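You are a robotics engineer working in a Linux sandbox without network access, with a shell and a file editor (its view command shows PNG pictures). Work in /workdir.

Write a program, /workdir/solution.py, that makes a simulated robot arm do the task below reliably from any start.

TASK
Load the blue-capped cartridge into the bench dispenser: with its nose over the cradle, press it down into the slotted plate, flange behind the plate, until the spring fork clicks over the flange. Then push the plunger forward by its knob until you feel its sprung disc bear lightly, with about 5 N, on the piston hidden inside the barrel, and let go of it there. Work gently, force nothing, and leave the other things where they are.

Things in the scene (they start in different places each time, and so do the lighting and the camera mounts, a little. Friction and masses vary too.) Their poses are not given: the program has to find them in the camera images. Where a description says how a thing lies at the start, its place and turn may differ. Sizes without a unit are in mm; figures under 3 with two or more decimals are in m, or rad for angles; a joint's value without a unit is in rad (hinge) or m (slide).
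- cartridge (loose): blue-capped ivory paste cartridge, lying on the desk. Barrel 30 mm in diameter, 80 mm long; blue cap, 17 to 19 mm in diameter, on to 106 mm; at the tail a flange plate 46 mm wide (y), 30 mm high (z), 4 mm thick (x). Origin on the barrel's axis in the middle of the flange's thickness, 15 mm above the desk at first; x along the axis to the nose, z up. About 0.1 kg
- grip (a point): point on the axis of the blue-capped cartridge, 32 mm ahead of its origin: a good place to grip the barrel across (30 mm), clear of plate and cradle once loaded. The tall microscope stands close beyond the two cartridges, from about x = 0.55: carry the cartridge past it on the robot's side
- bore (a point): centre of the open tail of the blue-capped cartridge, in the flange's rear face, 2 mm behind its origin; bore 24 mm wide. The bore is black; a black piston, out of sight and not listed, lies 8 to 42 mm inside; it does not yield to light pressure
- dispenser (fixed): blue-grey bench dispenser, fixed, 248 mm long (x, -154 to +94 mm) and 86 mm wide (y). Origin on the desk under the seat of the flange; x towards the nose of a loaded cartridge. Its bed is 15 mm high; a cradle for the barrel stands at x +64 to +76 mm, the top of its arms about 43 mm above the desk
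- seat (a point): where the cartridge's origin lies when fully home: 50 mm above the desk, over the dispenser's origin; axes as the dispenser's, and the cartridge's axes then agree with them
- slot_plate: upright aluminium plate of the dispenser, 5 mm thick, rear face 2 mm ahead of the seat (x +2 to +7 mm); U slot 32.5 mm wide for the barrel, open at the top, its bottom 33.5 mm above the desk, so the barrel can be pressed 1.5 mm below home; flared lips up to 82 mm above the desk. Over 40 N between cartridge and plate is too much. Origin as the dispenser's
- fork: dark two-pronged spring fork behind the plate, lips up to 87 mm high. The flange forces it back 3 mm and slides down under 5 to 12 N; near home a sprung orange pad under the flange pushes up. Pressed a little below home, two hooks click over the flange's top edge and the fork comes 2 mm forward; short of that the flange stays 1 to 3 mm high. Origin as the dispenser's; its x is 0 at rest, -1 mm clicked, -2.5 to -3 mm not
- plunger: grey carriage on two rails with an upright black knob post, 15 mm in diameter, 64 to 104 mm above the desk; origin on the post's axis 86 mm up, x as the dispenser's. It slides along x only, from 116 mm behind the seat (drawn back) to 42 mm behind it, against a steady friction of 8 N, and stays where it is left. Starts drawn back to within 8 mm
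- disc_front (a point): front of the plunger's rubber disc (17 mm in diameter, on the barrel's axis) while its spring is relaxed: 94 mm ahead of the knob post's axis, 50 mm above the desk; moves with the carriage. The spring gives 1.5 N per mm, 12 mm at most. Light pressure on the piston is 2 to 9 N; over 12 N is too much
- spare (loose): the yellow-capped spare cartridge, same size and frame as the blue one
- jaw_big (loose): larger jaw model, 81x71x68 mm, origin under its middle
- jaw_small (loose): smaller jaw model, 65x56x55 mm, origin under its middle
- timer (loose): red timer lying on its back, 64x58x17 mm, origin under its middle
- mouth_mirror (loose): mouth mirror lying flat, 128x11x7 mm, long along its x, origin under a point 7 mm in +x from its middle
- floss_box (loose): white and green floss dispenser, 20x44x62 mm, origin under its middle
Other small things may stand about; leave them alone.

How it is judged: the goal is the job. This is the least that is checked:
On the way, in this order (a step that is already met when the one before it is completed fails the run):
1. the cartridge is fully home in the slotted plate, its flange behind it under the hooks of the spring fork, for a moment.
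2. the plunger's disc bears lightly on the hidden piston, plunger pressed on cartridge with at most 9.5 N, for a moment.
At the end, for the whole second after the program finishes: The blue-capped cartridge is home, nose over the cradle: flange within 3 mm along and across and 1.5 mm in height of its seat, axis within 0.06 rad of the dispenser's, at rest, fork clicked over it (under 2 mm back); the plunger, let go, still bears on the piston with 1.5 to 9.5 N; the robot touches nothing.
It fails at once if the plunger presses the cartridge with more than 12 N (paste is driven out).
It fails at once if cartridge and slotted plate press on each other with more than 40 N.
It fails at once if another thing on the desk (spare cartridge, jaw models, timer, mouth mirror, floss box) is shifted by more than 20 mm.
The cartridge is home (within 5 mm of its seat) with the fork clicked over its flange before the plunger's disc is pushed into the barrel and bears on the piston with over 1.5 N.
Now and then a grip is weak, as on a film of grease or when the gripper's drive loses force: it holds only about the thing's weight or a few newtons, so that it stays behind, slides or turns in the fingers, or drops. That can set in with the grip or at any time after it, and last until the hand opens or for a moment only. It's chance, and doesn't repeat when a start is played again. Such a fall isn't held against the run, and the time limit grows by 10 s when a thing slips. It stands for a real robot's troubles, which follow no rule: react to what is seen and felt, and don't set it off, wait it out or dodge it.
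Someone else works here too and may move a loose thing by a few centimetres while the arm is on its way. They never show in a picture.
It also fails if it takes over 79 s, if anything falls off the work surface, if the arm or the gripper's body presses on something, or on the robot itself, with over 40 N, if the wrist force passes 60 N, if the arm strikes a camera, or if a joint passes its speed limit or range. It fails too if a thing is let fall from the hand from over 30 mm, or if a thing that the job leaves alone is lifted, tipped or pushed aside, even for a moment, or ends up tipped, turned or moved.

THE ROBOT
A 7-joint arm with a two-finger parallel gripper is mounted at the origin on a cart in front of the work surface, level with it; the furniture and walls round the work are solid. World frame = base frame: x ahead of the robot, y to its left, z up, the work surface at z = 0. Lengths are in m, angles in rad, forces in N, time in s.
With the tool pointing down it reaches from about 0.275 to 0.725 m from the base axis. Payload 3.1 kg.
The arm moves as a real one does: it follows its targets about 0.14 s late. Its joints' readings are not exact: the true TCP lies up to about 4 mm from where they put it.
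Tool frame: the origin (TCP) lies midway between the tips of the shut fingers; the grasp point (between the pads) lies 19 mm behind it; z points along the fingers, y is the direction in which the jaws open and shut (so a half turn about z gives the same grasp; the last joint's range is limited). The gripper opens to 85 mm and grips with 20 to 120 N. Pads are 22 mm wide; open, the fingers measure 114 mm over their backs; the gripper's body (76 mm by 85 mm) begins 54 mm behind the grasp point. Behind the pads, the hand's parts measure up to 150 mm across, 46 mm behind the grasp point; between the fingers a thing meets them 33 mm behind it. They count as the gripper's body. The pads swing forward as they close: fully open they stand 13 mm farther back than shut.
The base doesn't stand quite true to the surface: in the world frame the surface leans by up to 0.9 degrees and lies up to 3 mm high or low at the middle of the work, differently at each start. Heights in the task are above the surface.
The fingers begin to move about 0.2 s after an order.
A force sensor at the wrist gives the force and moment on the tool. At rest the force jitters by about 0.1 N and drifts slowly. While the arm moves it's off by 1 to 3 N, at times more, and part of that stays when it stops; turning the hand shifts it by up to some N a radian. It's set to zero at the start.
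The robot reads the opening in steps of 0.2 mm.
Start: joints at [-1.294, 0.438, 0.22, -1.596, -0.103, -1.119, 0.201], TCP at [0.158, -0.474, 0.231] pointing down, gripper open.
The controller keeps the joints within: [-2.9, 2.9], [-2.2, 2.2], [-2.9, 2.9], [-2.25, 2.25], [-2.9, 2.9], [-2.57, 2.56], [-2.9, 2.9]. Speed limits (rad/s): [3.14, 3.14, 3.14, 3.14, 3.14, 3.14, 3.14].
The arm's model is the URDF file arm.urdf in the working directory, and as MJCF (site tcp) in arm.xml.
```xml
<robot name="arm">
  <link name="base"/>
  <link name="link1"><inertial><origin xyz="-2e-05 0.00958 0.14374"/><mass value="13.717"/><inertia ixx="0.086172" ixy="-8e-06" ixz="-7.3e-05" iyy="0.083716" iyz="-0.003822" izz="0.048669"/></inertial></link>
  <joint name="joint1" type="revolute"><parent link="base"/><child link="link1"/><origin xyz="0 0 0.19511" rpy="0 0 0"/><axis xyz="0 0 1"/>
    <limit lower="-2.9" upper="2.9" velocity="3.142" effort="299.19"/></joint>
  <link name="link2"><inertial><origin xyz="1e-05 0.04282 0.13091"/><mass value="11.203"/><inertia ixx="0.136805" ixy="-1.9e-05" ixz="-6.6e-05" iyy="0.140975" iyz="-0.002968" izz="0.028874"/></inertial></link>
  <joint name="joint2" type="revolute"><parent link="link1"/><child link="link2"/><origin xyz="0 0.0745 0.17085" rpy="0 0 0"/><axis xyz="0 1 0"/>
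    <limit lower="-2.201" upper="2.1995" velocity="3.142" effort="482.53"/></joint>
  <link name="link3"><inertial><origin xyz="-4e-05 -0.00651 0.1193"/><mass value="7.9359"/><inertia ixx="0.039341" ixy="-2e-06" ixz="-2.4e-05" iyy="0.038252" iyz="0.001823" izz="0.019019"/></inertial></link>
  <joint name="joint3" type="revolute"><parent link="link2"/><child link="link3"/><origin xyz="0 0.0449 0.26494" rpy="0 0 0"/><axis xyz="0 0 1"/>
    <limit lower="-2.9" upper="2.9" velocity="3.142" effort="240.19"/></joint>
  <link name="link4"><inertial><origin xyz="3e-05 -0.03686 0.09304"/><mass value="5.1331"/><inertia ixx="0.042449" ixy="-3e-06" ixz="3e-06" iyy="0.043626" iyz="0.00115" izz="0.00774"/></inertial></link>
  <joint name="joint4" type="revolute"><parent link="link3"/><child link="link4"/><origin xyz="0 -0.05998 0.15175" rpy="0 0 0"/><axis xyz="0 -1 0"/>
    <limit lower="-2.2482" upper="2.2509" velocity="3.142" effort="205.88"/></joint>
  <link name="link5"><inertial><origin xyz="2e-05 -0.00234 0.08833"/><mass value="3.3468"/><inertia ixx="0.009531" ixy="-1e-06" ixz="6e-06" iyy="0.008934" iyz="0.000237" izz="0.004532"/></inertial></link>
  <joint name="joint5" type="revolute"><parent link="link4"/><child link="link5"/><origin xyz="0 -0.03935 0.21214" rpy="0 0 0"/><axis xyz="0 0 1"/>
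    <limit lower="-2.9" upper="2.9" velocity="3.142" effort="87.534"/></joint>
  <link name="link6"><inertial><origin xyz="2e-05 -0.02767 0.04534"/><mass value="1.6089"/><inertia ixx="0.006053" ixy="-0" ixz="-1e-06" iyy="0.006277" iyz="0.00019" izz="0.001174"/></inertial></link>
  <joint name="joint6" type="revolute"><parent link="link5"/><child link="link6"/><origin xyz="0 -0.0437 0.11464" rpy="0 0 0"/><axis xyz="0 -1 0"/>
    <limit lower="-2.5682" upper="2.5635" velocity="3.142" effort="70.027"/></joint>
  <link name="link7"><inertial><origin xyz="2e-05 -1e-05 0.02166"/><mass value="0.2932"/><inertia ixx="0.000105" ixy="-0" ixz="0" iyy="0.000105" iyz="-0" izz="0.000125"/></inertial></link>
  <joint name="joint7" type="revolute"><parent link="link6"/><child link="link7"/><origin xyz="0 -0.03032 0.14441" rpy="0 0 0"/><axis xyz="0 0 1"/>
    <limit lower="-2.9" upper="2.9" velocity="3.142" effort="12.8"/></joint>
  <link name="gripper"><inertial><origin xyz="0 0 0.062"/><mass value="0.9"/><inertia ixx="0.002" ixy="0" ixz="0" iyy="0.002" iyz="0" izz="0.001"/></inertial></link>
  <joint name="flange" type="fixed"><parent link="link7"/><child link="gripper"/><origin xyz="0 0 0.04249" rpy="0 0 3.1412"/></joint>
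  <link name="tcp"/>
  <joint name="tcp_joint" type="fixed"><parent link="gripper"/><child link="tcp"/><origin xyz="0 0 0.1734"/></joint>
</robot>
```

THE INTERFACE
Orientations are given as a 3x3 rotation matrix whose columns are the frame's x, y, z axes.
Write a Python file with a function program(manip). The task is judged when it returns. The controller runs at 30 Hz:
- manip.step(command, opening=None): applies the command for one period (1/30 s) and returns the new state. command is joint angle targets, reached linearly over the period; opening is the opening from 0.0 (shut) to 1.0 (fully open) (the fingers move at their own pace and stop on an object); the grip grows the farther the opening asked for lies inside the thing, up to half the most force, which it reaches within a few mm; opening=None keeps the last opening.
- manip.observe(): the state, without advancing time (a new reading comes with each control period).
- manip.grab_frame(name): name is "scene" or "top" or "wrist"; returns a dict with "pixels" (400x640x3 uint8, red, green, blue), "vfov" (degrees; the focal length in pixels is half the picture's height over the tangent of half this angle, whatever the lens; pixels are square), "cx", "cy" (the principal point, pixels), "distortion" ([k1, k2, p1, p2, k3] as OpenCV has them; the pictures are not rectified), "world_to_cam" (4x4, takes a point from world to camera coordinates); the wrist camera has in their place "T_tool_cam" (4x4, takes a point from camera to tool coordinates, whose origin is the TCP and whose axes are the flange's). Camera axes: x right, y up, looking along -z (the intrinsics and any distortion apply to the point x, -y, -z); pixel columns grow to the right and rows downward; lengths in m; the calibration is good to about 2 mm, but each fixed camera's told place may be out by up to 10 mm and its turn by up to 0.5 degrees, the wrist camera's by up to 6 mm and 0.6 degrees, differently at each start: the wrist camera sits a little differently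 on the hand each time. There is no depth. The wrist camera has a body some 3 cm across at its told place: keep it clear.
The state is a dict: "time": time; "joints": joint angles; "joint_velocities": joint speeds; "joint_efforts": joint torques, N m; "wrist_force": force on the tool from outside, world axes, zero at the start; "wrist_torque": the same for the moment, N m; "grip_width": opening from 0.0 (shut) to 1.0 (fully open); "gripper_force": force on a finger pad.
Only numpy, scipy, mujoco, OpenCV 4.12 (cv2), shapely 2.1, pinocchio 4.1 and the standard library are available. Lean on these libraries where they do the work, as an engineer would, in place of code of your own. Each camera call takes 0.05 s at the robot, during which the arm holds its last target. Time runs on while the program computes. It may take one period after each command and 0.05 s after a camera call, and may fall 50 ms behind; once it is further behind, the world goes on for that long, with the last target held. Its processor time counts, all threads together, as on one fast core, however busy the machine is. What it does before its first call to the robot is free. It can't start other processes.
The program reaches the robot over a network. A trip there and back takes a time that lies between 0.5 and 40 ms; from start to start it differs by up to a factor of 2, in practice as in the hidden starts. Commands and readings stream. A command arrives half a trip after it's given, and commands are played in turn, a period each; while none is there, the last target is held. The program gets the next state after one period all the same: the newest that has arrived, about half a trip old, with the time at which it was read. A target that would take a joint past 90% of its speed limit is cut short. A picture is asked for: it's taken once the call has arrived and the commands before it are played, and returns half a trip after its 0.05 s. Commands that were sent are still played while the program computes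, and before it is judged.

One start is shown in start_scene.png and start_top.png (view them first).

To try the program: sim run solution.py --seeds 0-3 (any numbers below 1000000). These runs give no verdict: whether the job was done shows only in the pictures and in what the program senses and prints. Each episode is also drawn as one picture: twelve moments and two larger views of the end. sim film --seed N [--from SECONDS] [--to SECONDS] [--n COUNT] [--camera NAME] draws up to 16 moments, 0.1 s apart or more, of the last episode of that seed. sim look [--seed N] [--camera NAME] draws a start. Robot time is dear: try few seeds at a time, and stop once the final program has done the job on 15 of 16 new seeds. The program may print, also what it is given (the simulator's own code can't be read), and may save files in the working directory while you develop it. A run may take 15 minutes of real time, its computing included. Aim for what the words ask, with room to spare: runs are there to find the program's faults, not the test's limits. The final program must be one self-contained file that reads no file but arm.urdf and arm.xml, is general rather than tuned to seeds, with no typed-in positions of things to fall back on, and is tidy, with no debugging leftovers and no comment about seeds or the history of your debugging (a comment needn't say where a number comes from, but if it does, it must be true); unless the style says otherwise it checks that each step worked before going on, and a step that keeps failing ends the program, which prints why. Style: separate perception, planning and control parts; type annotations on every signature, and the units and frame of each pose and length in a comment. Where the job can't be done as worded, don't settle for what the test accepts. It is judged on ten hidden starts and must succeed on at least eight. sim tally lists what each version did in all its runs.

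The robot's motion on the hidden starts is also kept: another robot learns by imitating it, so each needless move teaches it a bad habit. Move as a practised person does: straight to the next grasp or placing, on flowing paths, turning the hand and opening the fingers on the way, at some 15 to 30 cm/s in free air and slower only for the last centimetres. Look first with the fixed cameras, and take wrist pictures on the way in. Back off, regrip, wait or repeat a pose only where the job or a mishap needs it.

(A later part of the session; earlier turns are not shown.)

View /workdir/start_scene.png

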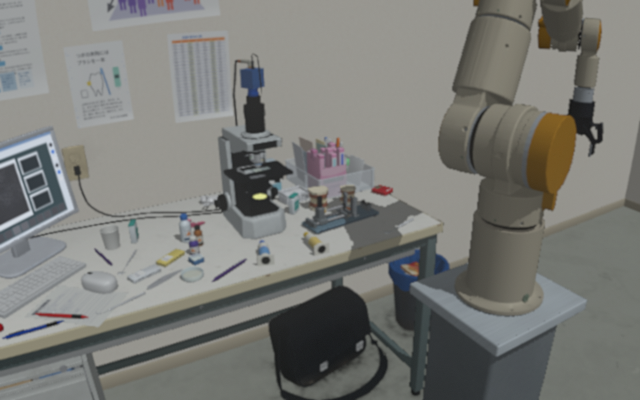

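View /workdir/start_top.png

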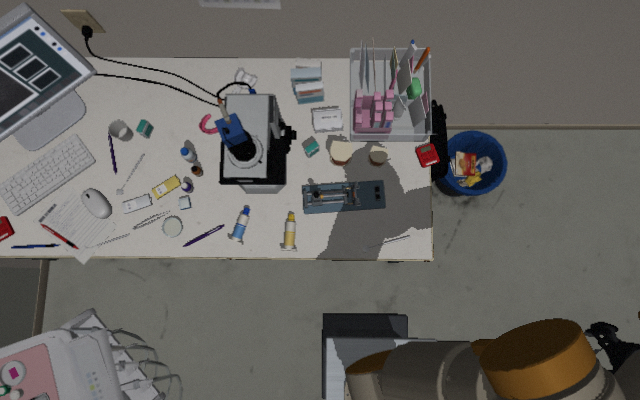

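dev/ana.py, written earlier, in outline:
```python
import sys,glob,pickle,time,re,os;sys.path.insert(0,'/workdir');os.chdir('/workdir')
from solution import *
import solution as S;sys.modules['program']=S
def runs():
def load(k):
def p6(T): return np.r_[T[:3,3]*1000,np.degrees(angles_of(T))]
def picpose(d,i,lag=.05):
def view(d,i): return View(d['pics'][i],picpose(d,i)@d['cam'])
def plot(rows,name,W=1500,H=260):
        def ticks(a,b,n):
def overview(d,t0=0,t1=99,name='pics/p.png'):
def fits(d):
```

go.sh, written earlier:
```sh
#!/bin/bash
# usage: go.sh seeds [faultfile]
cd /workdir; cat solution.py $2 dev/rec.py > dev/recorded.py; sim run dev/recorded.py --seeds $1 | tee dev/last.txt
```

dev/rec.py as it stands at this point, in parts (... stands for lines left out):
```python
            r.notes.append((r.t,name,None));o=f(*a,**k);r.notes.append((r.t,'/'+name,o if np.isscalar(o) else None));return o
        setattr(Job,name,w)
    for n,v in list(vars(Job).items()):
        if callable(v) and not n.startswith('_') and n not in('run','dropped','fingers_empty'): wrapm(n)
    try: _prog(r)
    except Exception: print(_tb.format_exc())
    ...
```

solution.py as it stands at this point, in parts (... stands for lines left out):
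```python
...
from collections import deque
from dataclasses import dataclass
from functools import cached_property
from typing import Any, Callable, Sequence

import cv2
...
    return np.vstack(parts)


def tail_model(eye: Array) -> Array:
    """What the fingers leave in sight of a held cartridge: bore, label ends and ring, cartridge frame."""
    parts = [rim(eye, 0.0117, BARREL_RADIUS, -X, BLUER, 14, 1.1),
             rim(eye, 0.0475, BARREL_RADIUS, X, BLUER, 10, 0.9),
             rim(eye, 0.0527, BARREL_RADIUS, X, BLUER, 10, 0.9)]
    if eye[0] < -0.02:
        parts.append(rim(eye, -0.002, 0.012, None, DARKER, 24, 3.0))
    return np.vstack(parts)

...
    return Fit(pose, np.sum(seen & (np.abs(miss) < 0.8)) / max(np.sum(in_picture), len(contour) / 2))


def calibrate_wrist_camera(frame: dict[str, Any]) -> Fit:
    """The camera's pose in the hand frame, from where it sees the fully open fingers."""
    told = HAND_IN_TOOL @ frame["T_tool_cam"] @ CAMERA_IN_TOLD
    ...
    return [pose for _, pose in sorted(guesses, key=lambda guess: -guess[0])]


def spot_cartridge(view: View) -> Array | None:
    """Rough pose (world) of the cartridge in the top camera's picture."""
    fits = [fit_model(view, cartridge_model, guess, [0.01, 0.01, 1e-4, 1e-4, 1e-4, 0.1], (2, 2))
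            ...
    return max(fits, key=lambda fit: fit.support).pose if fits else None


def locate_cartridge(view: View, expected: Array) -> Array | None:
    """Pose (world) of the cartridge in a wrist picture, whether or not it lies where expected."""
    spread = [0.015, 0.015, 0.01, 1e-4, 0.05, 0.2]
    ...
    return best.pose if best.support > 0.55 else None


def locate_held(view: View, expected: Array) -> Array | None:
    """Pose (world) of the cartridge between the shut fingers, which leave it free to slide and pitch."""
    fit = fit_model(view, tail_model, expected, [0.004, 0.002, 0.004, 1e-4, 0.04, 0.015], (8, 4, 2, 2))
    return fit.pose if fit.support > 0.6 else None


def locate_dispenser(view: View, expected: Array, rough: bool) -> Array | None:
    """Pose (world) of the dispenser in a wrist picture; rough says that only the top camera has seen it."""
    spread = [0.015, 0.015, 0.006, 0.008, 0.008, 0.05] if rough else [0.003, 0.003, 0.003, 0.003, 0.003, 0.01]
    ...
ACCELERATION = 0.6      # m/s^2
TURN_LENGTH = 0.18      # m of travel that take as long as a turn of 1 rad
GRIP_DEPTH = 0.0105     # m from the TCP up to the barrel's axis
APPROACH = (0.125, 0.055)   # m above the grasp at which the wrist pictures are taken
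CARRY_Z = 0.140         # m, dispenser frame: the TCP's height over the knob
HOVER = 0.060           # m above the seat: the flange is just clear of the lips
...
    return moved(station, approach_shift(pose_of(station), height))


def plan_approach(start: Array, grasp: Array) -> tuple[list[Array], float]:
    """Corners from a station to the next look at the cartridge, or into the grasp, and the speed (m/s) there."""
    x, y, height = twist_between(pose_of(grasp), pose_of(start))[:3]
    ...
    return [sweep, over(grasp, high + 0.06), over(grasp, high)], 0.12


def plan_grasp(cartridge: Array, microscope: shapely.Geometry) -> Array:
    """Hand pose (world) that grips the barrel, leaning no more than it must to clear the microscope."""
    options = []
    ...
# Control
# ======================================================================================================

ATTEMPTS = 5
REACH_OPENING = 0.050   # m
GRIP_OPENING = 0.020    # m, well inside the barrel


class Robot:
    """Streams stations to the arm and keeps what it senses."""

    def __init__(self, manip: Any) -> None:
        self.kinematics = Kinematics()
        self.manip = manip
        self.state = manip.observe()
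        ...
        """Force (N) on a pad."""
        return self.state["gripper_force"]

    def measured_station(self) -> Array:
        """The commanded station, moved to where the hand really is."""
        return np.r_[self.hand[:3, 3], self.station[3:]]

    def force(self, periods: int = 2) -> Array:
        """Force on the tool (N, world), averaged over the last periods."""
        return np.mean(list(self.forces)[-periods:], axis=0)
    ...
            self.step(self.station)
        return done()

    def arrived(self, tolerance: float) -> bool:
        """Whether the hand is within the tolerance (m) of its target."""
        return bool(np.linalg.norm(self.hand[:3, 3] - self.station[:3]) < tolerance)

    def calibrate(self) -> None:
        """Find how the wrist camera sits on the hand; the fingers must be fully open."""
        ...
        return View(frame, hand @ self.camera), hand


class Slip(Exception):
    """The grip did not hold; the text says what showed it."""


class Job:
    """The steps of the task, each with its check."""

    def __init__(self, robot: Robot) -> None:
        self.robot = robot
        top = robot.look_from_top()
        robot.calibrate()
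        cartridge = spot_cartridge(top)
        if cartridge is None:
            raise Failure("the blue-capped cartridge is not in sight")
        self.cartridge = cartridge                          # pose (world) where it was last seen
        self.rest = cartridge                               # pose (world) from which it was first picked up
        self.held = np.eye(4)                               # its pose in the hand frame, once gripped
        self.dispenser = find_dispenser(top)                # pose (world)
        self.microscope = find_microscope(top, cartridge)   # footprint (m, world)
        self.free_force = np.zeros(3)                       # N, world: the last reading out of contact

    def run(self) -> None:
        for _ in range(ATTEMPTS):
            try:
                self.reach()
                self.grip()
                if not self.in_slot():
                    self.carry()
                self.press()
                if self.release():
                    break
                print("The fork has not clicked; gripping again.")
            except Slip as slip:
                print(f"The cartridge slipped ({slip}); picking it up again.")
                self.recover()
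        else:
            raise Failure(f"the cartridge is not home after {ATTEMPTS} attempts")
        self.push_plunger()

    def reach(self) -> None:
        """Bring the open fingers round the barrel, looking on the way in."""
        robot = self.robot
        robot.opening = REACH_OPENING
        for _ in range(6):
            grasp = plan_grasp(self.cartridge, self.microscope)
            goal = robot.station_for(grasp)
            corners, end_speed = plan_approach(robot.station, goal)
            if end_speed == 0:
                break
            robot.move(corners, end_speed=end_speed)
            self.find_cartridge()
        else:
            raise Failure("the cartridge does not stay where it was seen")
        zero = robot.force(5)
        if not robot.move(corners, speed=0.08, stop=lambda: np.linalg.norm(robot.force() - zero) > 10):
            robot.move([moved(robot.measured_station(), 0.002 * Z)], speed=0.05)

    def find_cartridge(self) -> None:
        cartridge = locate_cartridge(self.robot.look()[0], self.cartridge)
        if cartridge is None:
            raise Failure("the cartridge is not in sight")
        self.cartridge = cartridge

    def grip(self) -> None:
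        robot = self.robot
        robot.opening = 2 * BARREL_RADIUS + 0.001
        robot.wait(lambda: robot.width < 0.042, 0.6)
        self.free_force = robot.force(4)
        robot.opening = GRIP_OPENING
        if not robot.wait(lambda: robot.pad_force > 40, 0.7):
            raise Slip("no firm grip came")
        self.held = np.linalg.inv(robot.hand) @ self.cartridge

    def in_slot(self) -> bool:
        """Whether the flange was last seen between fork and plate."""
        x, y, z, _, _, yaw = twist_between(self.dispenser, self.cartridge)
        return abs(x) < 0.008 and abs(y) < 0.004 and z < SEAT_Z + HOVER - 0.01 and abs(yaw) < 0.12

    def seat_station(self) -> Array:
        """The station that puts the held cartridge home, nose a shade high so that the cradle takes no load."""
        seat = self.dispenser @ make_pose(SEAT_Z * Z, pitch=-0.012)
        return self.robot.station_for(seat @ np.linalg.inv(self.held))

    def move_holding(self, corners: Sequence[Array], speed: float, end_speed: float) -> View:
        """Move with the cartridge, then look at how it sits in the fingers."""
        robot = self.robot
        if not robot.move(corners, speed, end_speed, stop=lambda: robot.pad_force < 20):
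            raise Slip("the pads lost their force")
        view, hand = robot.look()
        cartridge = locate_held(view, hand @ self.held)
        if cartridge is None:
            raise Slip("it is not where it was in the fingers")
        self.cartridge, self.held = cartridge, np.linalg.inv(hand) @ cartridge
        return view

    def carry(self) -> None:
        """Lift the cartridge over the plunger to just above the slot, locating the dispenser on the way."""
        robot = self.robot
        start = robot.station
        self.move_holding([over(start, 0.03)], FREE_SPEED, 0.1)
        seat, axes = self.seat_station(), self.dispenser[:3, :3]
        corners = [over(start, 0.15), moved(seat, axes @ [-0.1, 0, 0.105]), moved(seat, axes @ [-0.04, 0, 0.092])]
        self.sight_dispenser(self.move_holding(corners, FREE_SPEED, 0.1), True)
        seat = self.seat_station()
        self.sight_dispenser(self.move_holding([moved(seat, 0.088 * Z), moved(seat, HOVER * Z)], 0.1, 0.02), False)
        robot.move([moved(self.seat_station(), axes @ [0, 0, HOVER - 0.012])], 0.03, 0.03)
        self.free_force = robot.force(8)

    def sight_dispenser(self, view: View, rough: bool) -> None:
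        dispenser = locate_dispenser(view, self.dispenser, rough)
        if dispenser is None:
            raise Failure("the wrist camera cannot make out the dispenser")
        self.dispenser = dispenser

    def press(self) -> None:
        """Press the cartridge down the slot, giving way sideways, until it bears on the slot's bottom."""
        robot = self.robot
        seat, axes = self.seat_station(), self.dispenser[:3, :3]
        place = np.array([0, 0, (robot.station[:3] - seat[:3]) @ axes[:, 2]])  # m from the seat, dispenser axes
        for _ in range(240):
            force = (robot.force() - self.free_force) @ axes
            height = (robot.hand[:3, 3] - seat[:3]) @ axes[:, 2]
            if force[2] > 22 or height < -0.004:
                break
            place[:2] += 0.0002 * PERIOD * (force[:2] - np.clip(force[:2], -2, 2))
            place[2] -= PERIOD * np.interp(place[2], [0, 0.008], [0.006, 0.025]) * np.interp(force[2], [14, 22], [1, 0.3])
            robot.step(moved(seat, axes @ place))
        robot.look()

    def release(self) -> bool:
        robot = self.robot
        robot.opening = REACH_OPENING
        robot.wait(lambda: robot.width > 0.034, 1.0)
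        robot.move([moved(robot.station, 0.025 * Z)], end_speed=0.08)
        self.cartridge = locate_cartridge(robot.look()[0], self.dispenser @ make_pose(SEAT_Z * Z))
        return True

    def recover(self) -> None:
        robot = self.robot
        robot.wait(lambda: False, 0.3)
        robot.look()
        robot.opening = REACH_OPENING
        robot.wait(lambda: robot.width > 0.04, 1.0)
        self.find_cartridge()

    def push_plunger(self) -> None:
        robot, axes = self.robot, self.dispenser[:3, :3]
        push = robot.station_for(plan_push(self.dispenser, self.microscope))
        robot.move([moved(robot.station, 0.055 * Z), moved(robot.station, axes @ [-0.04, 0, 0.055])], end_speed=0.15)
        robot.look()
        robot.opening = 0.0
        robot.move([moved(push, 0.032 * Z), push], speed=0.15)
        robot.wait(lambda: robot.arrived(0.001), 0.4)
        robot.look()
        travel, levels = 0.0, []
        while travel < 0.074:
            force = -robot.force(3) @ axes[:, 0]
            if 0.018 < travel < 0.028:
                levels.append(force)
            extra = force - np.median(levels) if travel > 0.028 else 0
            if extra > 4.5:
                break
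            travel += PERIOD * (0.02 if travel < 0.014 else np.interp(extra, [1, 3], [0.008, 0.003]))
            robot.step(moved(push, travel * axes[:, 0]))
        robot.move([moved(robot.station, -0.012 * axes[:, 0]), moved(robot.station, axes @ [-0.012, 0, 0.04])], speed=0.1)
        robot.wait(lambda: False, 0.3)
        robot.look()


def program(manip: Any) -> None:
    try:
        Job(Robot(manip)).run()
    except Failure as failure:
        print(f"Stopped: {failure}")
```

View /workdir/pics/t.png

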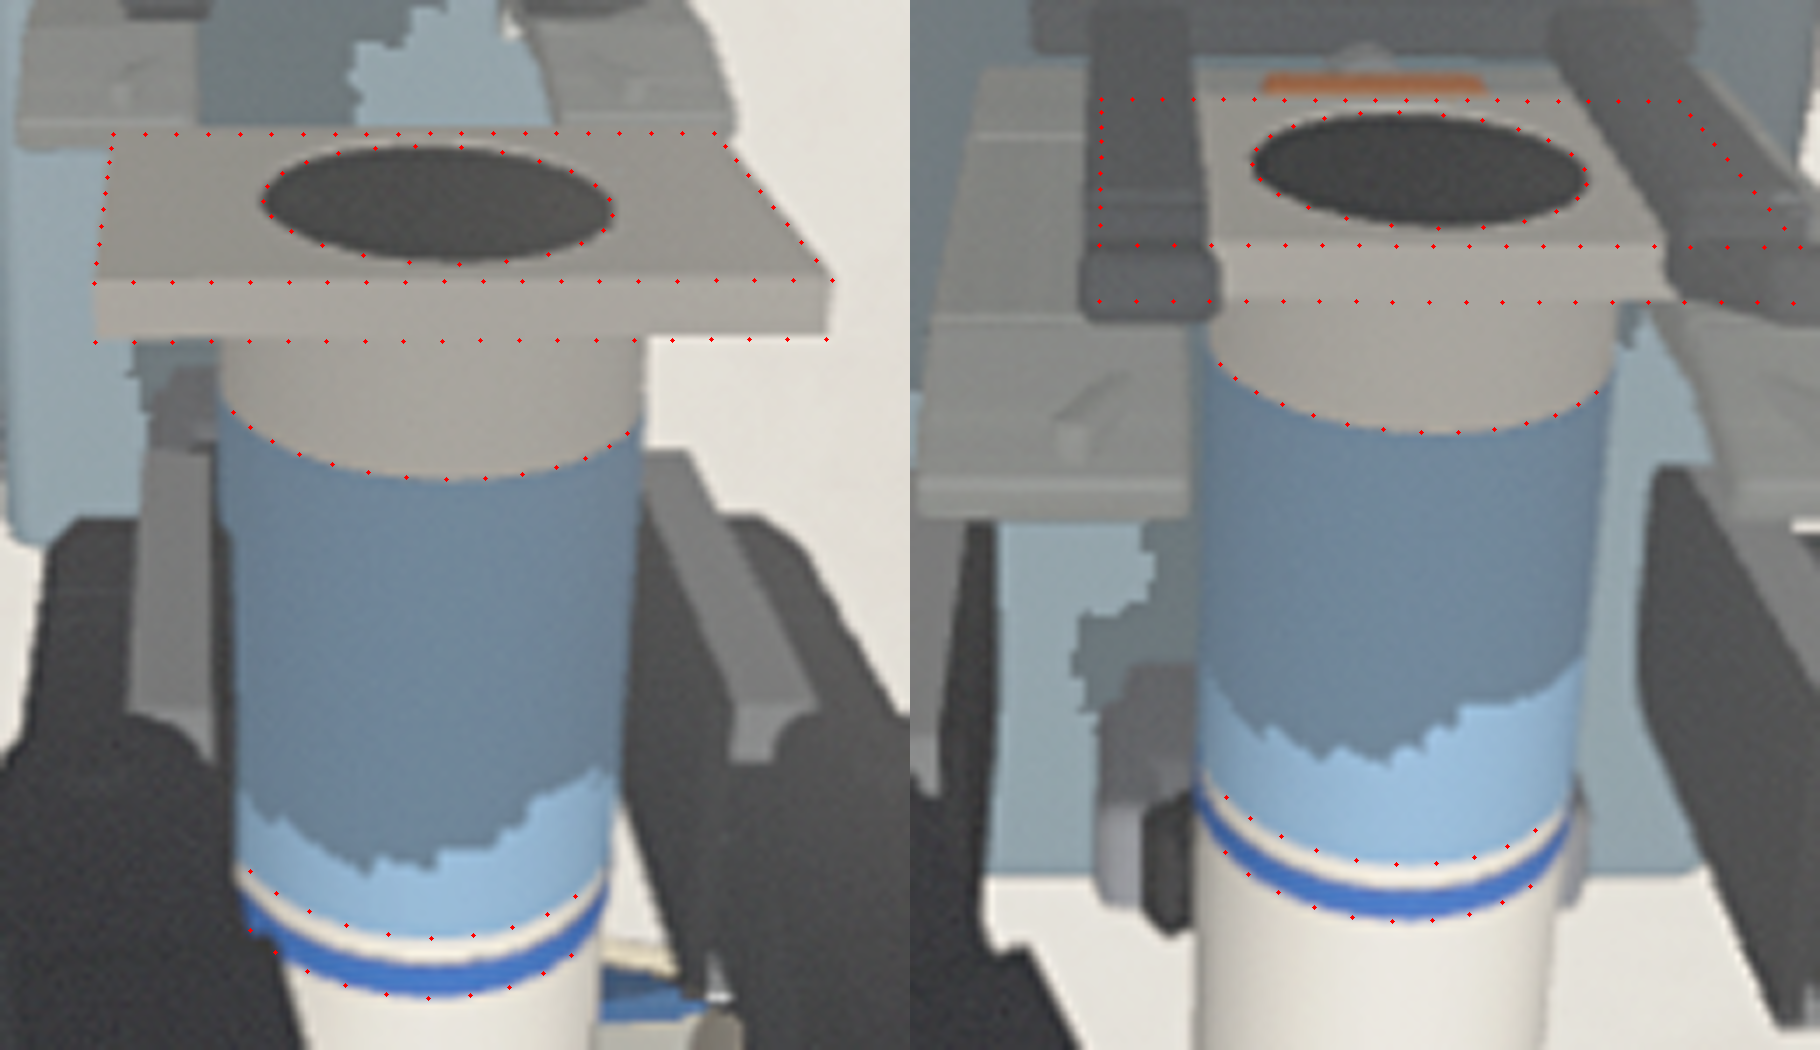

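```bash
cd /workdir; python3 - <<'E'
s=open('solution.py').read()
def between(a,b,new):
    global s
    i=s.index(a);j=s.index(b,i);s=s[:i]+new+s[j:]
def rep(a,b):
    global s
    assert a in s,a
    s=s.replace(a,b)
rep("0.0117, BARREL","0.0120, BARREL");rep("0.0475, BARREL","0.0478, BARREL");rep("0.0527, BARREL","0.0530, BARREL")
rep("rim(eye, -0.002, 0.012","rim(eye, -0.0017, 0.012");rep("0.1036","0.1039")
rep('''def tail_model(''','''def fork_model(eye: Array) -> Array:
    """Rear edge of the fork's foot at rest, on both sides of the plunger's disc, dispenser frame."""
    return np.vstack([edge(eye, [-0.0049, y, 0.0165], [-0.0049, y + width, 0.0165], -X, DARKER, count)
                      for y, width, count in ((-0.019, 0.012, 12), (0.013, 0.006, 6))])


def tail_model(''')
rep('''def calibrate_wrist_camera(''','''def best_fit(view: View, model: Model, guesses: Iterable[Array], spread: Sequence[float],
             reaches: Sequence[float]) -> Array | None:
    """Pose of the first guess that fits well, else of the one that fits best; None if none will do."""
    fits = []
    for guess in guesses:
        fits.append(fit_model(view, model, guess, spread, reaches))
        if fits[-1].support > 0.78:
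            break
    best = max(fits, key=lambda fit: fit.support)
    return best.pose if best.support > 0.55 else None


def calibrate_wrist_camera(''')
rep("Callable, Sequence","Callable, Iterable, Iterator, Sequence")
between("def locate_cartridge(","# =====",'''def locate_cartridge(view: View, expected: Sequence[Array]) -> Array | None:
    """Pose (world) of the cartridge in a wrist picture: as expected, elsewhere on the desk, or propped up."""
    def guesses() -> Iterator[Array]:
        yield from expected
        yield from guess_cartridges(view, [BARREL_RADIUS], [0.0])[:2]
        yield from guess_cartridges(view, [0.015, 0.035, 0.055, 0.08], [-0.5, -0.25, 0.0, 0.25, 0.5])[:6]

    return best_fit(view, cartridge_model, guesses(), [0.015, 0.015, 0.01, 1e-4, 0.1, 0.2], (12, 6, 3, 2))


def locate_held(view: View, expected: Array) -> Array | None:
    """Pose (world) of the cartridge between the shut fingers, which leave it free to slide and pitch."""
    guesses = (expected @ make_pose([GRIP_X, 0, slide], pitch=pitch) @ make_pose(-GRIP_X * X)
               for pitch in (0.0, 0.15, 0.3, -0.15) for slide in (0.0, -0.006))
    return best_fit(view, tail_model, guesses, [0.004, 0.002, 0.004, 1e-4, 0.05, 0.015], (8, 4, 2, 2))


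def locate_dispenser(view: View, expected: Array, rough: bool) -> Array | None:
    """Pose (world) of the dispenser in a wrist picture; rough says that only the top camera has seen it."""
    spread = [0.015, 0.015, 0.006, 0.008, 0.008, 0.05] if rough else [0.003, 0.003, 0.003, 0.001, 0.001, 0.01]
    fit = fit_model(view, dispenser_model, expected, spread, (20, 10, 5, 2, 2) if rough else (9, 5, 2, 2))
    return fit.pose if fit.support > 0.4 else None


def measure_fork(view: View, cartridge: Array, dispenser: Array) -> float | None:
    """The fork's x (m, zero at rest), measured from a cartridge whose flange lies against the plate."""
    origin = shifted(dispenser, cartridge[:3, 3] - apply(dispenser, SEAT_Z * Z))
    fit = fit_model(view, fork_model, origin @ make_pose(-0.002 * X), [0.01] + [1e-6] * 5, (4, 2, 2))
    return twist_between(origin, fit.pose)[0] if fit.support > 0.4 else None


''')
between("def plan_grasp(","# =====",'''def clearest(options: Iterable[tuple[float, Array]], wanted: float) -> Array:
    """Of (gap, pose) pairs, the first pose with the wanted gap (m) to the microscope, else the roomiest."""
    tried = []
    for gap, pose in options:
        if gap > wanted:
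            return pose
        tried.append((gap, pose))
    gap, pose = max(tried, key=lambda option: option[0])
    if gap < 0:
        raise Failure("the microscope leaves the hand no room")
    return pose


def plan_grasp(cartridge: Array, microscope: shapely.Geometry) -> Array:
    """Hand pose (world) that grips the barrel, leaning no more than it must to clear the microscope."""
    def option(lean: float) -> tuple[float, Array]:
        along = GRIP_X + 0.03 * max(-lean, 0.0)  # m: fingers that lean back must still clear the plate's lips
        depth = GRIP_DEPTH - 0.011 * abs(lean)   # m: and the pads' corners the desk
        grasp = cartridge @ make_pose(along * X, pitch=lean) @ make_pose(-depth * Z)
        way_in = [shifted(grasp, approach_shift(grasp, height)) for height in np.linspace(0, 0.15, 4)]
        return clearance(microscope, way_in), grasp

    return clearest(map(option, np.radians([0, -3, -6, -9, -12, -15, -18, -21, 5, 10, 15])), 0.012)


def plan_push(dispenser: Array, microscope: shapely.Geometry) -> Array:
    """Hand pose (world) just behind the drawn-back knob, turned and leaning only to clear the microscope."""
    def option(turn: float, lean: float) -> tuple[float, Array]:
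        hand = (dispenser @ make_pose([KNOB_X[0] - PUSH_GAP, 0, PUSH_Z], turn)
                @ make_pose(-(KNOB_REACH + 0.018 * lean) * X, pitch=lean))
        return clearance(microscope, [hand, shifted(hand, dispenser[:3, :3] @ [-0.008, 0, 0.035])]), hand

    angles = np.radians([(0, 0), (10, 0), (20, 0), (20, 5), (25, 10), (30, 15)])
    return clearest((option(*pair) for pair in angles), 0.012)


''')
between("def plan_approach(","def clearest(",'''def plan_sweep(start: Array, grasp: Array) -> list[Array]:
    """Corners from the start, round the robot's base and past the dispenser, to above a grasp."""
    middle = (start + grasp) / 2
    middle[:3] = np.r_[0.52 * unit(middle[:2]), 0.21]
    return [middle, over(grasp, LOOK_HEIGHTS[0] + 0.06), over(grasp, LOOK_HEIGHTS[0])]


def plan_approach(start: Array, grasp: Array) -> tuple[list[Array], float]:
    """Corners from a station to the next look at the cartridge, and the speed (m/s) there.

    Once the fingers are lined up, the corners lead into the grasp and the speed is zero.
    """
    x, y, height = twist_between(pose_of(grasp), pose_of(start))[:3]
    turn = abs(grasp[3] - start[3])
    high, low = LOOK_HEIGHTS
    slack = np.interp(height, [0.035, low], [0.006, 0.012])  # m that the fingers may be off sideways
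    if height < low + 0.015 and abs(y) < slack and abs(x) < 0.025 and turn < 0.2:
        return ([over(grasp, 0.025), grasp] if height > 0.035 else [grasp]), 0.0
    near = np.hypot(x, y) < 0.08 and turn < 0.8
    look = low if near else high
    rise = grasp[2] + look + 0.02 - start[2]
    corners = [moved(start, rise * Z)] if rise > 0.03 else []
    if not near or height > high:
        corners.append(over(grasp, look + 0.045))
    return [*corners, over(grasp, look)], 0.08 if near else 0.13


''')
between("APPROACH = ","# Balls",'''LOOK_HEIGHTS = (0.125, 0.055)   # m above the grasp at which the wrist pictures are taken
CARRY_HEIGHT = 0.098    # m above the seat: the cartridge clears the knob
HOVER = 0.060           # m above the seat: the flange is just clear of the lips
PUSH_Z = 0.086          # m, dispenser frame: the TCP's height at the knob
PUSH_GAP = 0.004        # m between the fingers and the drawn-back knob as the push begins
KNOB_REACH = 0.0185     # m from the TCP to the knob's axis when the shut fingers touch it
KNOB_X = (-0.116, -0.042)   # m, dispenser frame: the knob's travel
FIRST_PISTON_X = -0.088     # m, dispenser frame: the knob when the disc meets the shallowest piston
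''')
between("ATTEMPTS = ","class Robot",'''ATTEMPTS = 5
REACH_OPENING = 0.050   # m
GRIP_OPENING = 0.020    # m, well inside the barrel
EMPTY_WIDTH = 0.025     # m: fingers closer than this hold nothing
PRESS_FORCE = 12.0      # N over the flange's sliding force: the barrel is on the slot's bottom
MOST_PRESS_FORCE = 25.0  # N
PISTON_FORCE = 5.0      # N


''')
between("    def arrived(","    def calibrate",'''    def halt(self) -> None:
        """Brake, and let the arm catch up with its target."""
        if np.any(self.velocity):
            self.move([moved(self.station, 0.06 * self.velocity)])
        self.wait(lambda: np.linalg.norm(self.hand[:3, 3] - self.station[:3]) < 0.003, 0.4)

    def feels(self, limit: float) -> Callable[[], bool]:
        """A test for whether the force has changed by more than the limit (N) from what it is now."""
        before = self.force(6)
        return lambda: bool(np.linalg.norm(self.force() - before) > limit)

    def stop_here(self) -> None:
        """Take the target back to where the hand really is, so that it presses no further."""
        self.step(np.r_[self.hand[:3, 3], self.station[3:]])
        self.velocity = np.zeros(3)

    def open_fingers(self) -> None:
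        self.opening = REACH_OPENING
        if not self.wait(lambda: self.width > 0.033, 1.5):
            raise Failure("the fingers do not open")

''')
between("    def measured_station(","    def force(",'')
between("class Job:","def program(",'''class Job:
    """The steps of the task, each with its check."""

    def __init__(self, robot: Robot) -> None:
        self.robot = robot
        top = robot.look_from_top()
        robot.calibrate()
        cartridge = spot_cartridge(top)
        if cartridge is None:
            raise Failure("the blue-capped cartridge is not in sight")
        self.cartridge = cartridge                          # its pose (world) when last seen
        self.held = np.eye(4)                               # its pose in the hand frame, once gripped
        self.dispenser = find_dispenser(top)                # pose (world)
        self.microscope = find_microscope(top, cartridge)   # footprint (m, world)
        self.rest: Array | None = None                      # station of the last grip on the bare desk
        self.free_force = np.zeros(3)                       # N, world: the last reading out of contact

    def run(self) -> None:
        self.sweep_in()
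        for _ in range(ATTEMPTS):
            try:
                self.reach()
                self.grip()
                if not self.in_slot():
                    self.carry()
                self.press()
                self.release()
                break
            except Mishap as mishap:
                print(f"Trying again: {mishap}.")
                self.recover()
        else:
            raise Failure(f"the cartridge is not home after {ATTEMPTS} attempts")
        self.push_plunger()

    # ---- Picking up ----

    def sweep_in(self) -> None:
        """Set off for the cartridge; a wrist picture in passing places the dispenser and corrects the rest."""
        robot, rough = self.robot, self.dispenser
        robot.opening = REACH_OPENING
        grasp = robot.station_for(shifted(self.cartridge, apply(self.cartridge, GRIP_X * X) - self.cartridge[:3, 3]))
        robot.move(plan_sweep(robot.station, grasp), stop=lambda: robot.hand[1, 3] > rough[1, 3] + 0.01)
        self.sight_dispenser(robot.look()[0], rough=True)
        error = (self.dispenser[:3, 3] - rough[:3, 3]) * [1, 1, 0]  # m: the top camera's
        self.cartridge = shifted(self.cartridge, error)
        self.microscope = shapely.transform(self.microscope, lambda points: points + error[:2])

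    def reach(self) -> None:
        """Bring the open fingers round the barrel, looking on the way in."""
        robot = self.robot
        for _ in range(6):
            grasp = robot.station_for(plan_grasp(self.cartridge, self.microscope))
            corners, end_speed = plan_approach(robot.station, grasp)
            if end_speed == 0:
                if not robot.move(corners, speed=0.09, stop=robot.feels(8.0)):
                    robot.stop_here()
                return
            robot.move(corners, end_speed=end_speed)
            self.find_cartridge([self.cartridge])
        raise Failure("the cartridge does not stay where it was seen")

    def grip(self) -> None:
        """Close on the barrel, softly at first so that the pads do not drive it into what it lies on."""
        robot = self.robot
        robot.opening = 2 * BARREL_RADIUS + 0.001
        robot.wait(lambda: robot.width < REACH_OPENING - 0.003, 0.4)
        self.free_force = robot.force(3)
        robot.opening = GRIP_OPENING
        if self.on_desk():
            self.rest = robot.station
        if not robot.wait(lambda: robot.pad_force > 40, 0.7):
            robot.open_fingers()
            raise Mishap("the fingers got no firm grip")
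        self.held = np.linalg.inv(robot.hand) @ self.cartridge

    # ---- Loading ----

    def carry(self) -> None:
        """Lift the cartridge over the plunger and line it up above the slot."""
        robot, start = self.robot, self.robot.station
        if not robot.move([over(start, 0.035)], end_speed=0.13, stop=lambda: robot.pad_force < 20):
            raise Mishap("the grip gave way on lifting")
        self.sight_held()
        bumped, seat = robot.feels(15.0), self.seat_station
        corners = [over(start, seat(CARRY_HEIGHT)[2] - start[2]), seat(CARRY_HEIGHT), seat(HOVER)]
        if not robot.move(corners, end_speed=0.035, stop=lambda: robot.width < EMPTY_WIDTH or bumped()):
            raise Mishap("the cartridge was lost or struck something on the way")
        self.sight_dispenser(self.sight_held(), rough=False)
        robot.move([seat(HOVER - 0.01)], 0.035, 0.035)
        self.free_force = robot.force(6)

    def press(self) -> None:
        """Press the cartridge down the slot, giving way sideways, until the barrel bears on the bottom."""
        robot, axes, seat = self.robot, self.dispenser[:3, :3], self.seat_station(0.0)

        def height() -> float:
            """Of the flange over the seat (m), if the cartridge has kept its place in the fingers."""
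            return apply(np.linalg.inv(self.dispenser) @ robot.hand, self.held[:3, 3])[2] - SEAT_Z

        if np.abs(seat - robot.station)[3:].max() > 0.01:  # gripped askew in the slot: level it first
            robot.move([self.seat_station(height())], speed=0.06, stop=robot.feels(MOST_PRESS_FORCE))
        start, place = robot.station, np.zeros(3)  # m from there, dispenser axes
        to_go, sliding = (start[:3] - seat[:3]) @ axes[:, 2], 0.0
        for _ in range(round(8 / PERIOD)):
            force = (robot.force() - self.free_force) @ axes
            if 0.004 < height() < 0.012:
                sliding += 0.3 * (force[2] - sliding)
            limit = min(sliding + PRESS_FORCE, MOST_PRESS_FORCE) if height() < 0.004 else MOST_PRESS_FORCE
            if force[2] > limit or height() < -0.006 or np.linalg.norm(force) > 30 or robot.width < EMPTY_WIDTH:
                break
            place[:2] = np.clip(place[:2] + 0.0005 * PERIOD * (force[:2] - np.clip(force[:2], -2, 2)), -0.007, 0.007)
            speed = np.interp(to_go + place[2], [0.0, 0.01], [0.007, 0.035])
            place[2] -= PERIOD * min(speed, np.interp(limit - force[2], [4, 8, 18], [0.003, 0.007, 0.035]))
            robot.step(moved(start, axes @ place))
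        robot.stop_here()
        if height() > 0.02:
            raise Mishap("the cartridge did not enter the slot")

    def release(self) -> None:
        """Let go and start upwards; check in a picture that the cartridge is home and the fork has clicked."""
        robot = self.robot
        robot.open_fingers()
        robot.move([moved(robot.station, 0.03 * Z)], end_speed=0.1)
        nose_in_cradle = [self.dispenser @ make_pose((SEAT_Z + height) * Z, pitch=np.arcsin(height / 0.07))
                          for height in (0.0, 0.008, 0.016, 0.024, 0.032, 0.04)]
        view = self.find_cartridge(nose_in_cradle)
        off = twist_between(nose_in_cradle[0], self.cartridge)
        if np.linalg.norm(off[:3]) > 0.006 or np.linalg.norm(off[4:]) > 0.045:
            raise Mishap("the cartridge is not home")
        fork = measure_fork(view, self.cartridge, self.dispenser)
        if fork is None or fork < -0.002:
            raise Mishap("the fork has not clicked")

    # ---- The plunger ----

    def push_plunger(self) -> None:
        """Push the knob with the shut fingers until the force rises over the rails' friction, and leave it."""
        robot, axes = self.robot, self.dispenser[:3, :3]
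        start = robot.station_for(plan_push(self.dispenser, self.microscope))
        above = moved(robot.station, (start[2] + 0.048 - robot.station[2]) * Z)
        robot.move([above, (above + start) / 2 + np.r_[0, 0, 0.02, 0, 0, 0, 0]], end_speed=0.2,
                   stop=lambda: robot.hand[2, 3] > start[2])
        robot.opening = 0.0
        robot.move([moved(start, axes @ [-0.01, 0, 0.05]), moved(start, axes @ [-0.01, 0, 0.0]), start], end_speed=0.02)
        free = -robot.force(6) @ axes[:, 0]

        places, forces = [], []  # m, dispenser frame: the knob; N: the push on it
        target = start_x = KNOB_X[0] - PUSH_GAP
        while True:
            places.append(start_x + (robot.hand[:3, 3] - start[:3]) @ axes[:, 0])
            forces.append(-robot.force(3) @ axes[:, 0] - free)
            spring = 0.0
            if places[-1] > FIRST_PISTON_X - 0.004:
                behind = places[-1] - np.array(places)
                friction = np.median(np.array(forces)[(behind > 0.005) & (behind < 0.013)])
                spring = forces[-1] - friction
            if spring > PISTON_FORCE - 0.4 or forces[-1] > 18 or places[-1] > KNOB_X[1]:
                break
            target += PERIOD * (0.02 if target < KNOB_X[0] + 0.012 else np.interp(spring, [1, 2.5], [0.009, 0.003]))
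            robot.step(moved(start, (target - start_x) * axes[:, 0]))
        robot.move([moved(robot.station, axes @ [-0.014, 0, 0]), moved(robot.station, axes @ [-0.014, 0, 0.04])], 0.15)
        if spring < PISTON_FORCE - 0.4:
            raise Failure("the plunger is blocked" if forces[-1] > 18 else "the piston was not felt")
        print(f"Done: the fork has clicked and the disc bears on the piston with about {spring:.1f} N.")

    # ---- After a mishap ----

    def recover(self) -> None:
        """Get the cartridge safely out of the fingers and find it again."""
        robot = self.robot
        if robot.opening == REACH_OPENING:  # let go already, and seen
            return
        robot.halt()
        seen = locate_cartridge(robot.look()[0], [self.cartridge])
        if seen is not None:
            self.cartridge = seen
        if robot.width > EMPTY_WIDTH and (seen is None or not self.on_desk()):
            self.set_down()
        robot.open_fingers()
        self.find_cartridge([self.cartridge, pose_of(self.rest) @ self.held] if self.rest is not None else [])

    def set_down(self) -> None:
        """Lay the cartridge, however it hangs in the fingers, back where it lay."""
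        robot, rest = self.robot, self.rest
        if rest is None:
            raise Failure("there is no known place to lay the cartridge down")

        def empty() -> bool:
            return robot.width < EMPTY_WIDTH

        if np.linalg.norm(robot.station[:2] - rest[:2]) > 0.04:
            above = moved(robot.station, max(rest[2] + 0.2 - robot.station[2], 0.0) * Z)
            robot.move([above, over(rest, 0.19), over(rest, 0.09)], 0.2, 0.06, stop=empty)
        for opening, limit in ((GRIP_OPENING, 5.0), (2 * BARREL_RADIUS - 0.0005, 12.0)):  # on touching, ease the grip
            robot.opening, touched = opening, robot.feels(limit)
            if empty() or robot.move([rest], 0.06, stop=lambda: touched() or empty()):
                break
            robot.stop_here()
        robot.halt()

    # ---- Looking ----

    def find_cartridge(self, expected: Sequence[Array]) -> View:
        """Locate the cartridge with the wrist camera; failing that from higher up, then with the top camera."""
        robot = self.robot
        view = robot.look()[0]
        cartridge = locate_cartridge(view, expected)
        if cartridge is None:
            high = over(robot.station, max(0.2 - robot.station[2], 0.0))
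            robot.move([high])
            view = robot.look()[0]
            cartridge = locate_cartridge(view, expected)
        if cartridge is None:
            cartridge = spot_cartridge(robot.look_from_top())
        if cartridge is None:
            robot.move([robot.station_for(self.dispenser @ make_pose([0.2, -0.1, 0.2]))])
            robot.halt()
            cartridge = spot_cartridge(robot.look_from_top())
        if cartridge is None:
            raise Failure("the cartridge is not in sight")
        self.cartridge = cartridge
        return view

    def sight_held(self) -> View:
        """Check in a wrist picture how the cartridge sits in the fingers."""
        view, hand = self.robot.look()
        cartridge = locate_held(view, hand @ self.held)
        if cartridge is None:
            raise Mishap("the cartridge slipped in the fingers")
        self.cartridge, self.held = cartridge, np.linalg.inv(hand) @ cartridge
        along, _, depth, _, lean, _ = twist_between(self.held, np.eye(4))
        if not (GRIP_X - 0.004 + 0.03 * max(-lean, 0.0) < along < 0.05 and depth < -0.003 and abs(lean) < 0.4):
            raise Mishap("the cartridge sits too badly in the fingers to be loaded")
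        return view

    def sight_dispenser(self, view: View, rough: bool) -> None:
        dispenser = locate_dispenser(view, self.dispenser, rough)
        if dispenser is None:
            raise Failure("the wrist camera cannot make out the dispenser")
        self.dispenser = dispenser

    def on_desk(self) -> bool:
        """Whether the cartridge was last seen lying flat on the desk."""
        ends = apply(np.linalg.inv(self.dispenser) @ self.cartridge, [0 * X, CAP_X * X])  # m, dispenser frame
        return bool(np.all(np.abs(ends[:, 2] - BARREL_RADIUS) < 0.007))

    def in_slot(self) -> bool:
        """Whether the flange was last seen between fork and plate."""
        x, y, z, _, _, yaw = twist_between(self.dispenser, self.cartridge)
        return abs(x) < 0.009 and abs(y) < 0.005 and z < SEAT_Z + HOVER - 0.01 and abs(yaw) < 0.12

    def seat_station(self, height: float) -> Array:
        """The station that holds the cartridge at a height (m) over its seat, nose a shade up for the cradle."""
        seat = self.dispenser @ make_pose((SEAT_Z + height) * Z, pitch=-0.012)
        return self.robot.station_for(seat @ np.linalg.inv(self.held))


''')
rep('''class Slip(Exception):
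    """The grip did not hold; the text says what showed it."""''','''class Mishap(Exception):
    """An attempt at loading went wrong in a way that another may mend; the text says how."""''')
open('solution.py','w').write(s)
E
sed -i "s/'dropped','fingers_empty'/'seat_station','on_desk','in_slot','sight_held','sight_dispenser','find_cartridge'/" dev/rec.py
cat > dev/summ.py <<'E'
from ana import *
for seed,k in runs().items():
    d=load(k);N={};t=d['t'];D=d['D'];R=D[:3,:3]
    for a,n,o in d['notes']:N.setdefault(n,[]).append(a)
    print('seed',seed,k,'T %.1f'%t[-1],'lean',[round(np.degrees(angles_of(f[4])[1])) for f in d['fits'] if f[2]=='plan_grasp'][-1:],'push',[np.degrees(twist_between(D,f[4])[4:]).round() for f in d['fits'] if f[2]=='plan_push'],'fork',[None if f[4] is None else round(f[4]*1000,2) for f in d['fits'] if f[2]=='measure_fork'])
    print('   sup',' '.join('%s%.2f'%(f[3][0],f[4][1]) for f in d['fits'] if f[2]=='fit_model'))
    ds=[f[4] for f in d['fits'] if f[2]=='locate_dispenser' and f[4] is not None]
    if len(ds)>1:print('   disp1->2',p6(np.linalg.inv(ds[0])@ds[-1]),'tilt',p6(D)[4:])
    cs=[f for f in d['fits'] if f[2]=='locate_cartridge' and f[4] is not None];sp=[f[4] for f in d['fits'] if f[2]=='spot_cartridge']
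    if cs:print('   cart z',[round(apply(np.linalg.inv(D),f[4][:3,3])[2]*1000,1) for f in cs],'moved',[round(np.linalg.norm(a[:2,3]-b[:2,3])*1000) for a,b in zip(sp[:1]+[f[4] for f in cs],[f[4] for f in cs])],'last',p6(np.linalg.inv(D)@cs[-1][4]))
    print('   held',[p6(np.linalg.inv(picpose(d,f[1]))@f[4])[[0,1,2,4]] for f in d['fits'] if f[2]=='locate_held' and f[4] is not None])
    for a,b in zip(N.get('press',[]),N.get('/press',[])):
        m=(t>=a)&(t<b+.3);F=(d['F'][m]-d['F'][(t<a+.1)&(t>a-.2)].mean(0))@R;print('   press %.1fs'%(b-a),'min',F.min(0),'max',F.max(0),'tcp z',((d['A'][m][:,:3,3]-D[:3,3])@R)[:,2].min().round(4))
    for a,b in zip(N.get('push_plunger',[]),N.get('/push_plunger',[])):
        m=(t>=a)&(t<=b);F=d['F'][m]@R;P=(d['A'][m][:,:3,3]-D[:3,3])@R;i=P[:,0].argmin();j=i+P[i:,0].argmax();f=-(F[:,0]-F[i-3:i+3,0].mean());w=np.arange(len(f));lv=np.median(f[(w>i)&(w<j)&(P[:,0]>P[j,0]-.014)&(P[:,0]<P[j,0]-.006)])
        print('   push %.1fs friction %.1f peak extra %.1f knob %.1f transit|F| %.1f side'%(b-a,lv,np.convolve(f[i:],np.ones(3)/3,'same').max()-lv,P[j,0]*1000+18.5,np.linalg.norm(F[3:i]-F[i-3:i+3].mean(0),axis=1).max()),np.abs(F[i:j]-F[i-3:i+3].mean(0)).max(0)[1:])
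E
dev/go.sh 1-4; python3 dev/summ.py
```

```text
seed 1: ran (21.6 s, 0.07 s of it while the program computed)
  peaks (forces smoothed over 0.04 s; joint_speed as a share of its limit): {'wrist_N': 16.22, 'joint_speed': 0.3}
  printed:
    Done: the fork has clicked and the disc bears on the piston with about 4.7 N.
    REC 17449119
seed 2: ran (21.47 s, 0.12 s of it while the program computed)
  peaks (forces smoothed over 0.04 s; joint_speed as a share of its limit): {'wrist_N': 18.9, 'joint_speed': 0.34}; upsets: ['cartridge was moved 19 mm at 3.8 s']
  printed:
    Done: the fork has clicked and the disc bears on the piston with about 4.6 N.
    REC 17455044
seed 3: ran (21.64 s, 0.26 s of it while the program computed)
  peaks (forces smoothed over 0.04 s; joint_speed as a share of its limit): {'wrist_N': 17.46, 'joint_speed': 0.27}; upsets: ['cartridge was moved 25 mm at 3.4 s']
  printed:
    Done: the fork has clicked and the disc bears on the piston with about 4.7 N.
    REC 17447595
seed 4: ran (21.7 s, 0.28 s of it while the program computed)
  peaks (forces smoothed over 0.04 s; joint_speed as a share of its limit): {'wrist_N': 18.65, 'joint_speed': 0.25}
  printed:
    Done: the fork has clicked and the disc bears on the piston with about 4.7 N.
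    REC 17451792
seed 1 drawn, picture: /workdir/pics/film_21_1.png
seed 2 drawn, picture: /workdir/pics/film_21_2.png
seed 3 drawn, picture: /workdir/pics/film_21_3.png
seed 4 drawn, picture: /workdir/pics/film_21_4.png
4 run
seed 1 17449119 T 20.3 lean [0] push [array([-0.,  0.])] fork [np.float64(-1.38)]
   sup p1.00 c0.77 c0.31 d1.00 d0.92 c0.97 c1.00 t0.97 t0.97 d0.76 c0.81 f1.00
   disp1->2 [ 2.71 -1.14  1.21 -0.5  -0.   -0.  ] tilt [-0.26 -0.41]
   cart z [np.float64(16.3), np.float64(15.8), np.float64(51.1)] moved [15, 0, 302] last [ 0.88  0.64 51.08 -0.21 -0.27  0.  ]
   held [array([-32.09,   0.2 ,  10.8 ,  -0.19]), array([-32.07,   0.23,  10.8 ,  -0.18])]
   press 2.2s min [-1.7  -3.35 -0.37] max [ 6.03  1.18 17.17] tcp z 0.0374
   push 8.9s friction 7.5 peak extra 5.0 knob -56.5 transit|F| 4.5 side [4.36 7.68]
seed 2 17455044 T 20.1 lean [-1] push [array([-0., 10.])] fork [np.float64(-1.41)]
   sup p1.00 c0.77 d0.97 d0.97 c0.16 c1.00 c1.00 t0.93 t0.93 d0.78 c0.88 f1.00
   disp1->2 [ 2.67 -0.48 -0.11 -0.29  0.02  0.01] tilt [0.44 0.  ]
   cart z [np.float64(14.7), np.float64(16.4), np.float64(52.8)] moved [15, 1, 339] last [ 0.26  0.58 52.8  -0.07 -0.2   0.  ]
   held [array([-32.42,   0.24,  10.47,  -0.26]), array([-32.35,   0.22,  10.52,  -0.31])]
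   press 2.0s min [-0.37 -4.52 -1.13] max [ 5.74  1.74 20.08] tcp z 0.0389
   push 8.4s friction 7.6 peak extra 5.0 knob -61.5 transit|F| 3.8 side [ 3.33 10.48]
seed 3 17447595 T 20.3 lean [-1] push [array([ 0., -0.])] fork [np.float64(-1.4)]
   sup p0.98 c0.86 d0.95 d0.97 c0.34 c1.00 c1.00 t0.93 t0.93 d0.75 c0.81 f1.00
   disp1->2 [ 3.74 -0.15  0.58 -0.61  0.01  0.01] tilt [-0.03  0.41]
   cart z [np.float64(14.5), np.float64(16.4), np.float64(51.6)] moved [33, 1, 395] last [ 0.53  0.53 51.59 -0.2  -0.51  0.  ]
   held [array([-31.96,  -0.02,   9.56,  -0.38]), array([-31.9 ,   0.03,   9.55,  -0.47])]
   press 2.1s min [-0.45 -3.95 -0.73] max [ 6.09  1.05 17.44] tcp z 0.0388
   push 8.1s friction 8.0 peak extra 5.0 knob -63.9 transit|F| 4.6 side [ 2.15 10.02]
seed 4 17451792 T 20.4 lean [-12] push [array([ 0., -0.])] fork [np.float64(-0.83)]
   sup p0.93 c0.77 d0.89 d0.88 c0.98 c1.00 t1.00 t1.00 d0.75 c0.91 f0.83
   disp1->2 [ 0.48 -0.62  0.02 -0.08 -0.01 -0.  ] tilt [-0.41 -0.57]
   cart z [np.float64(14.5), np.float64(16.2), np.float64(50.9)] moved [11, 1, 325] last [ 0.12  0.13 50.85 -0.09 -0.14  0.  ]
   held [array([-37.61,   0.05,  15.57,  11.8 ]), array([-37.48,   0.09,  15.4 ,  11.74])]
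   press 2.1s min [-1.41 -5.49 -0.3 ] max [ 4.54  0.6  19.39] tcp z 0.0415
   push 8.8s friction 7.8 peak extra 5.0 knob -57.8 transit|F| 4.4 side [2.01 3.89]
```

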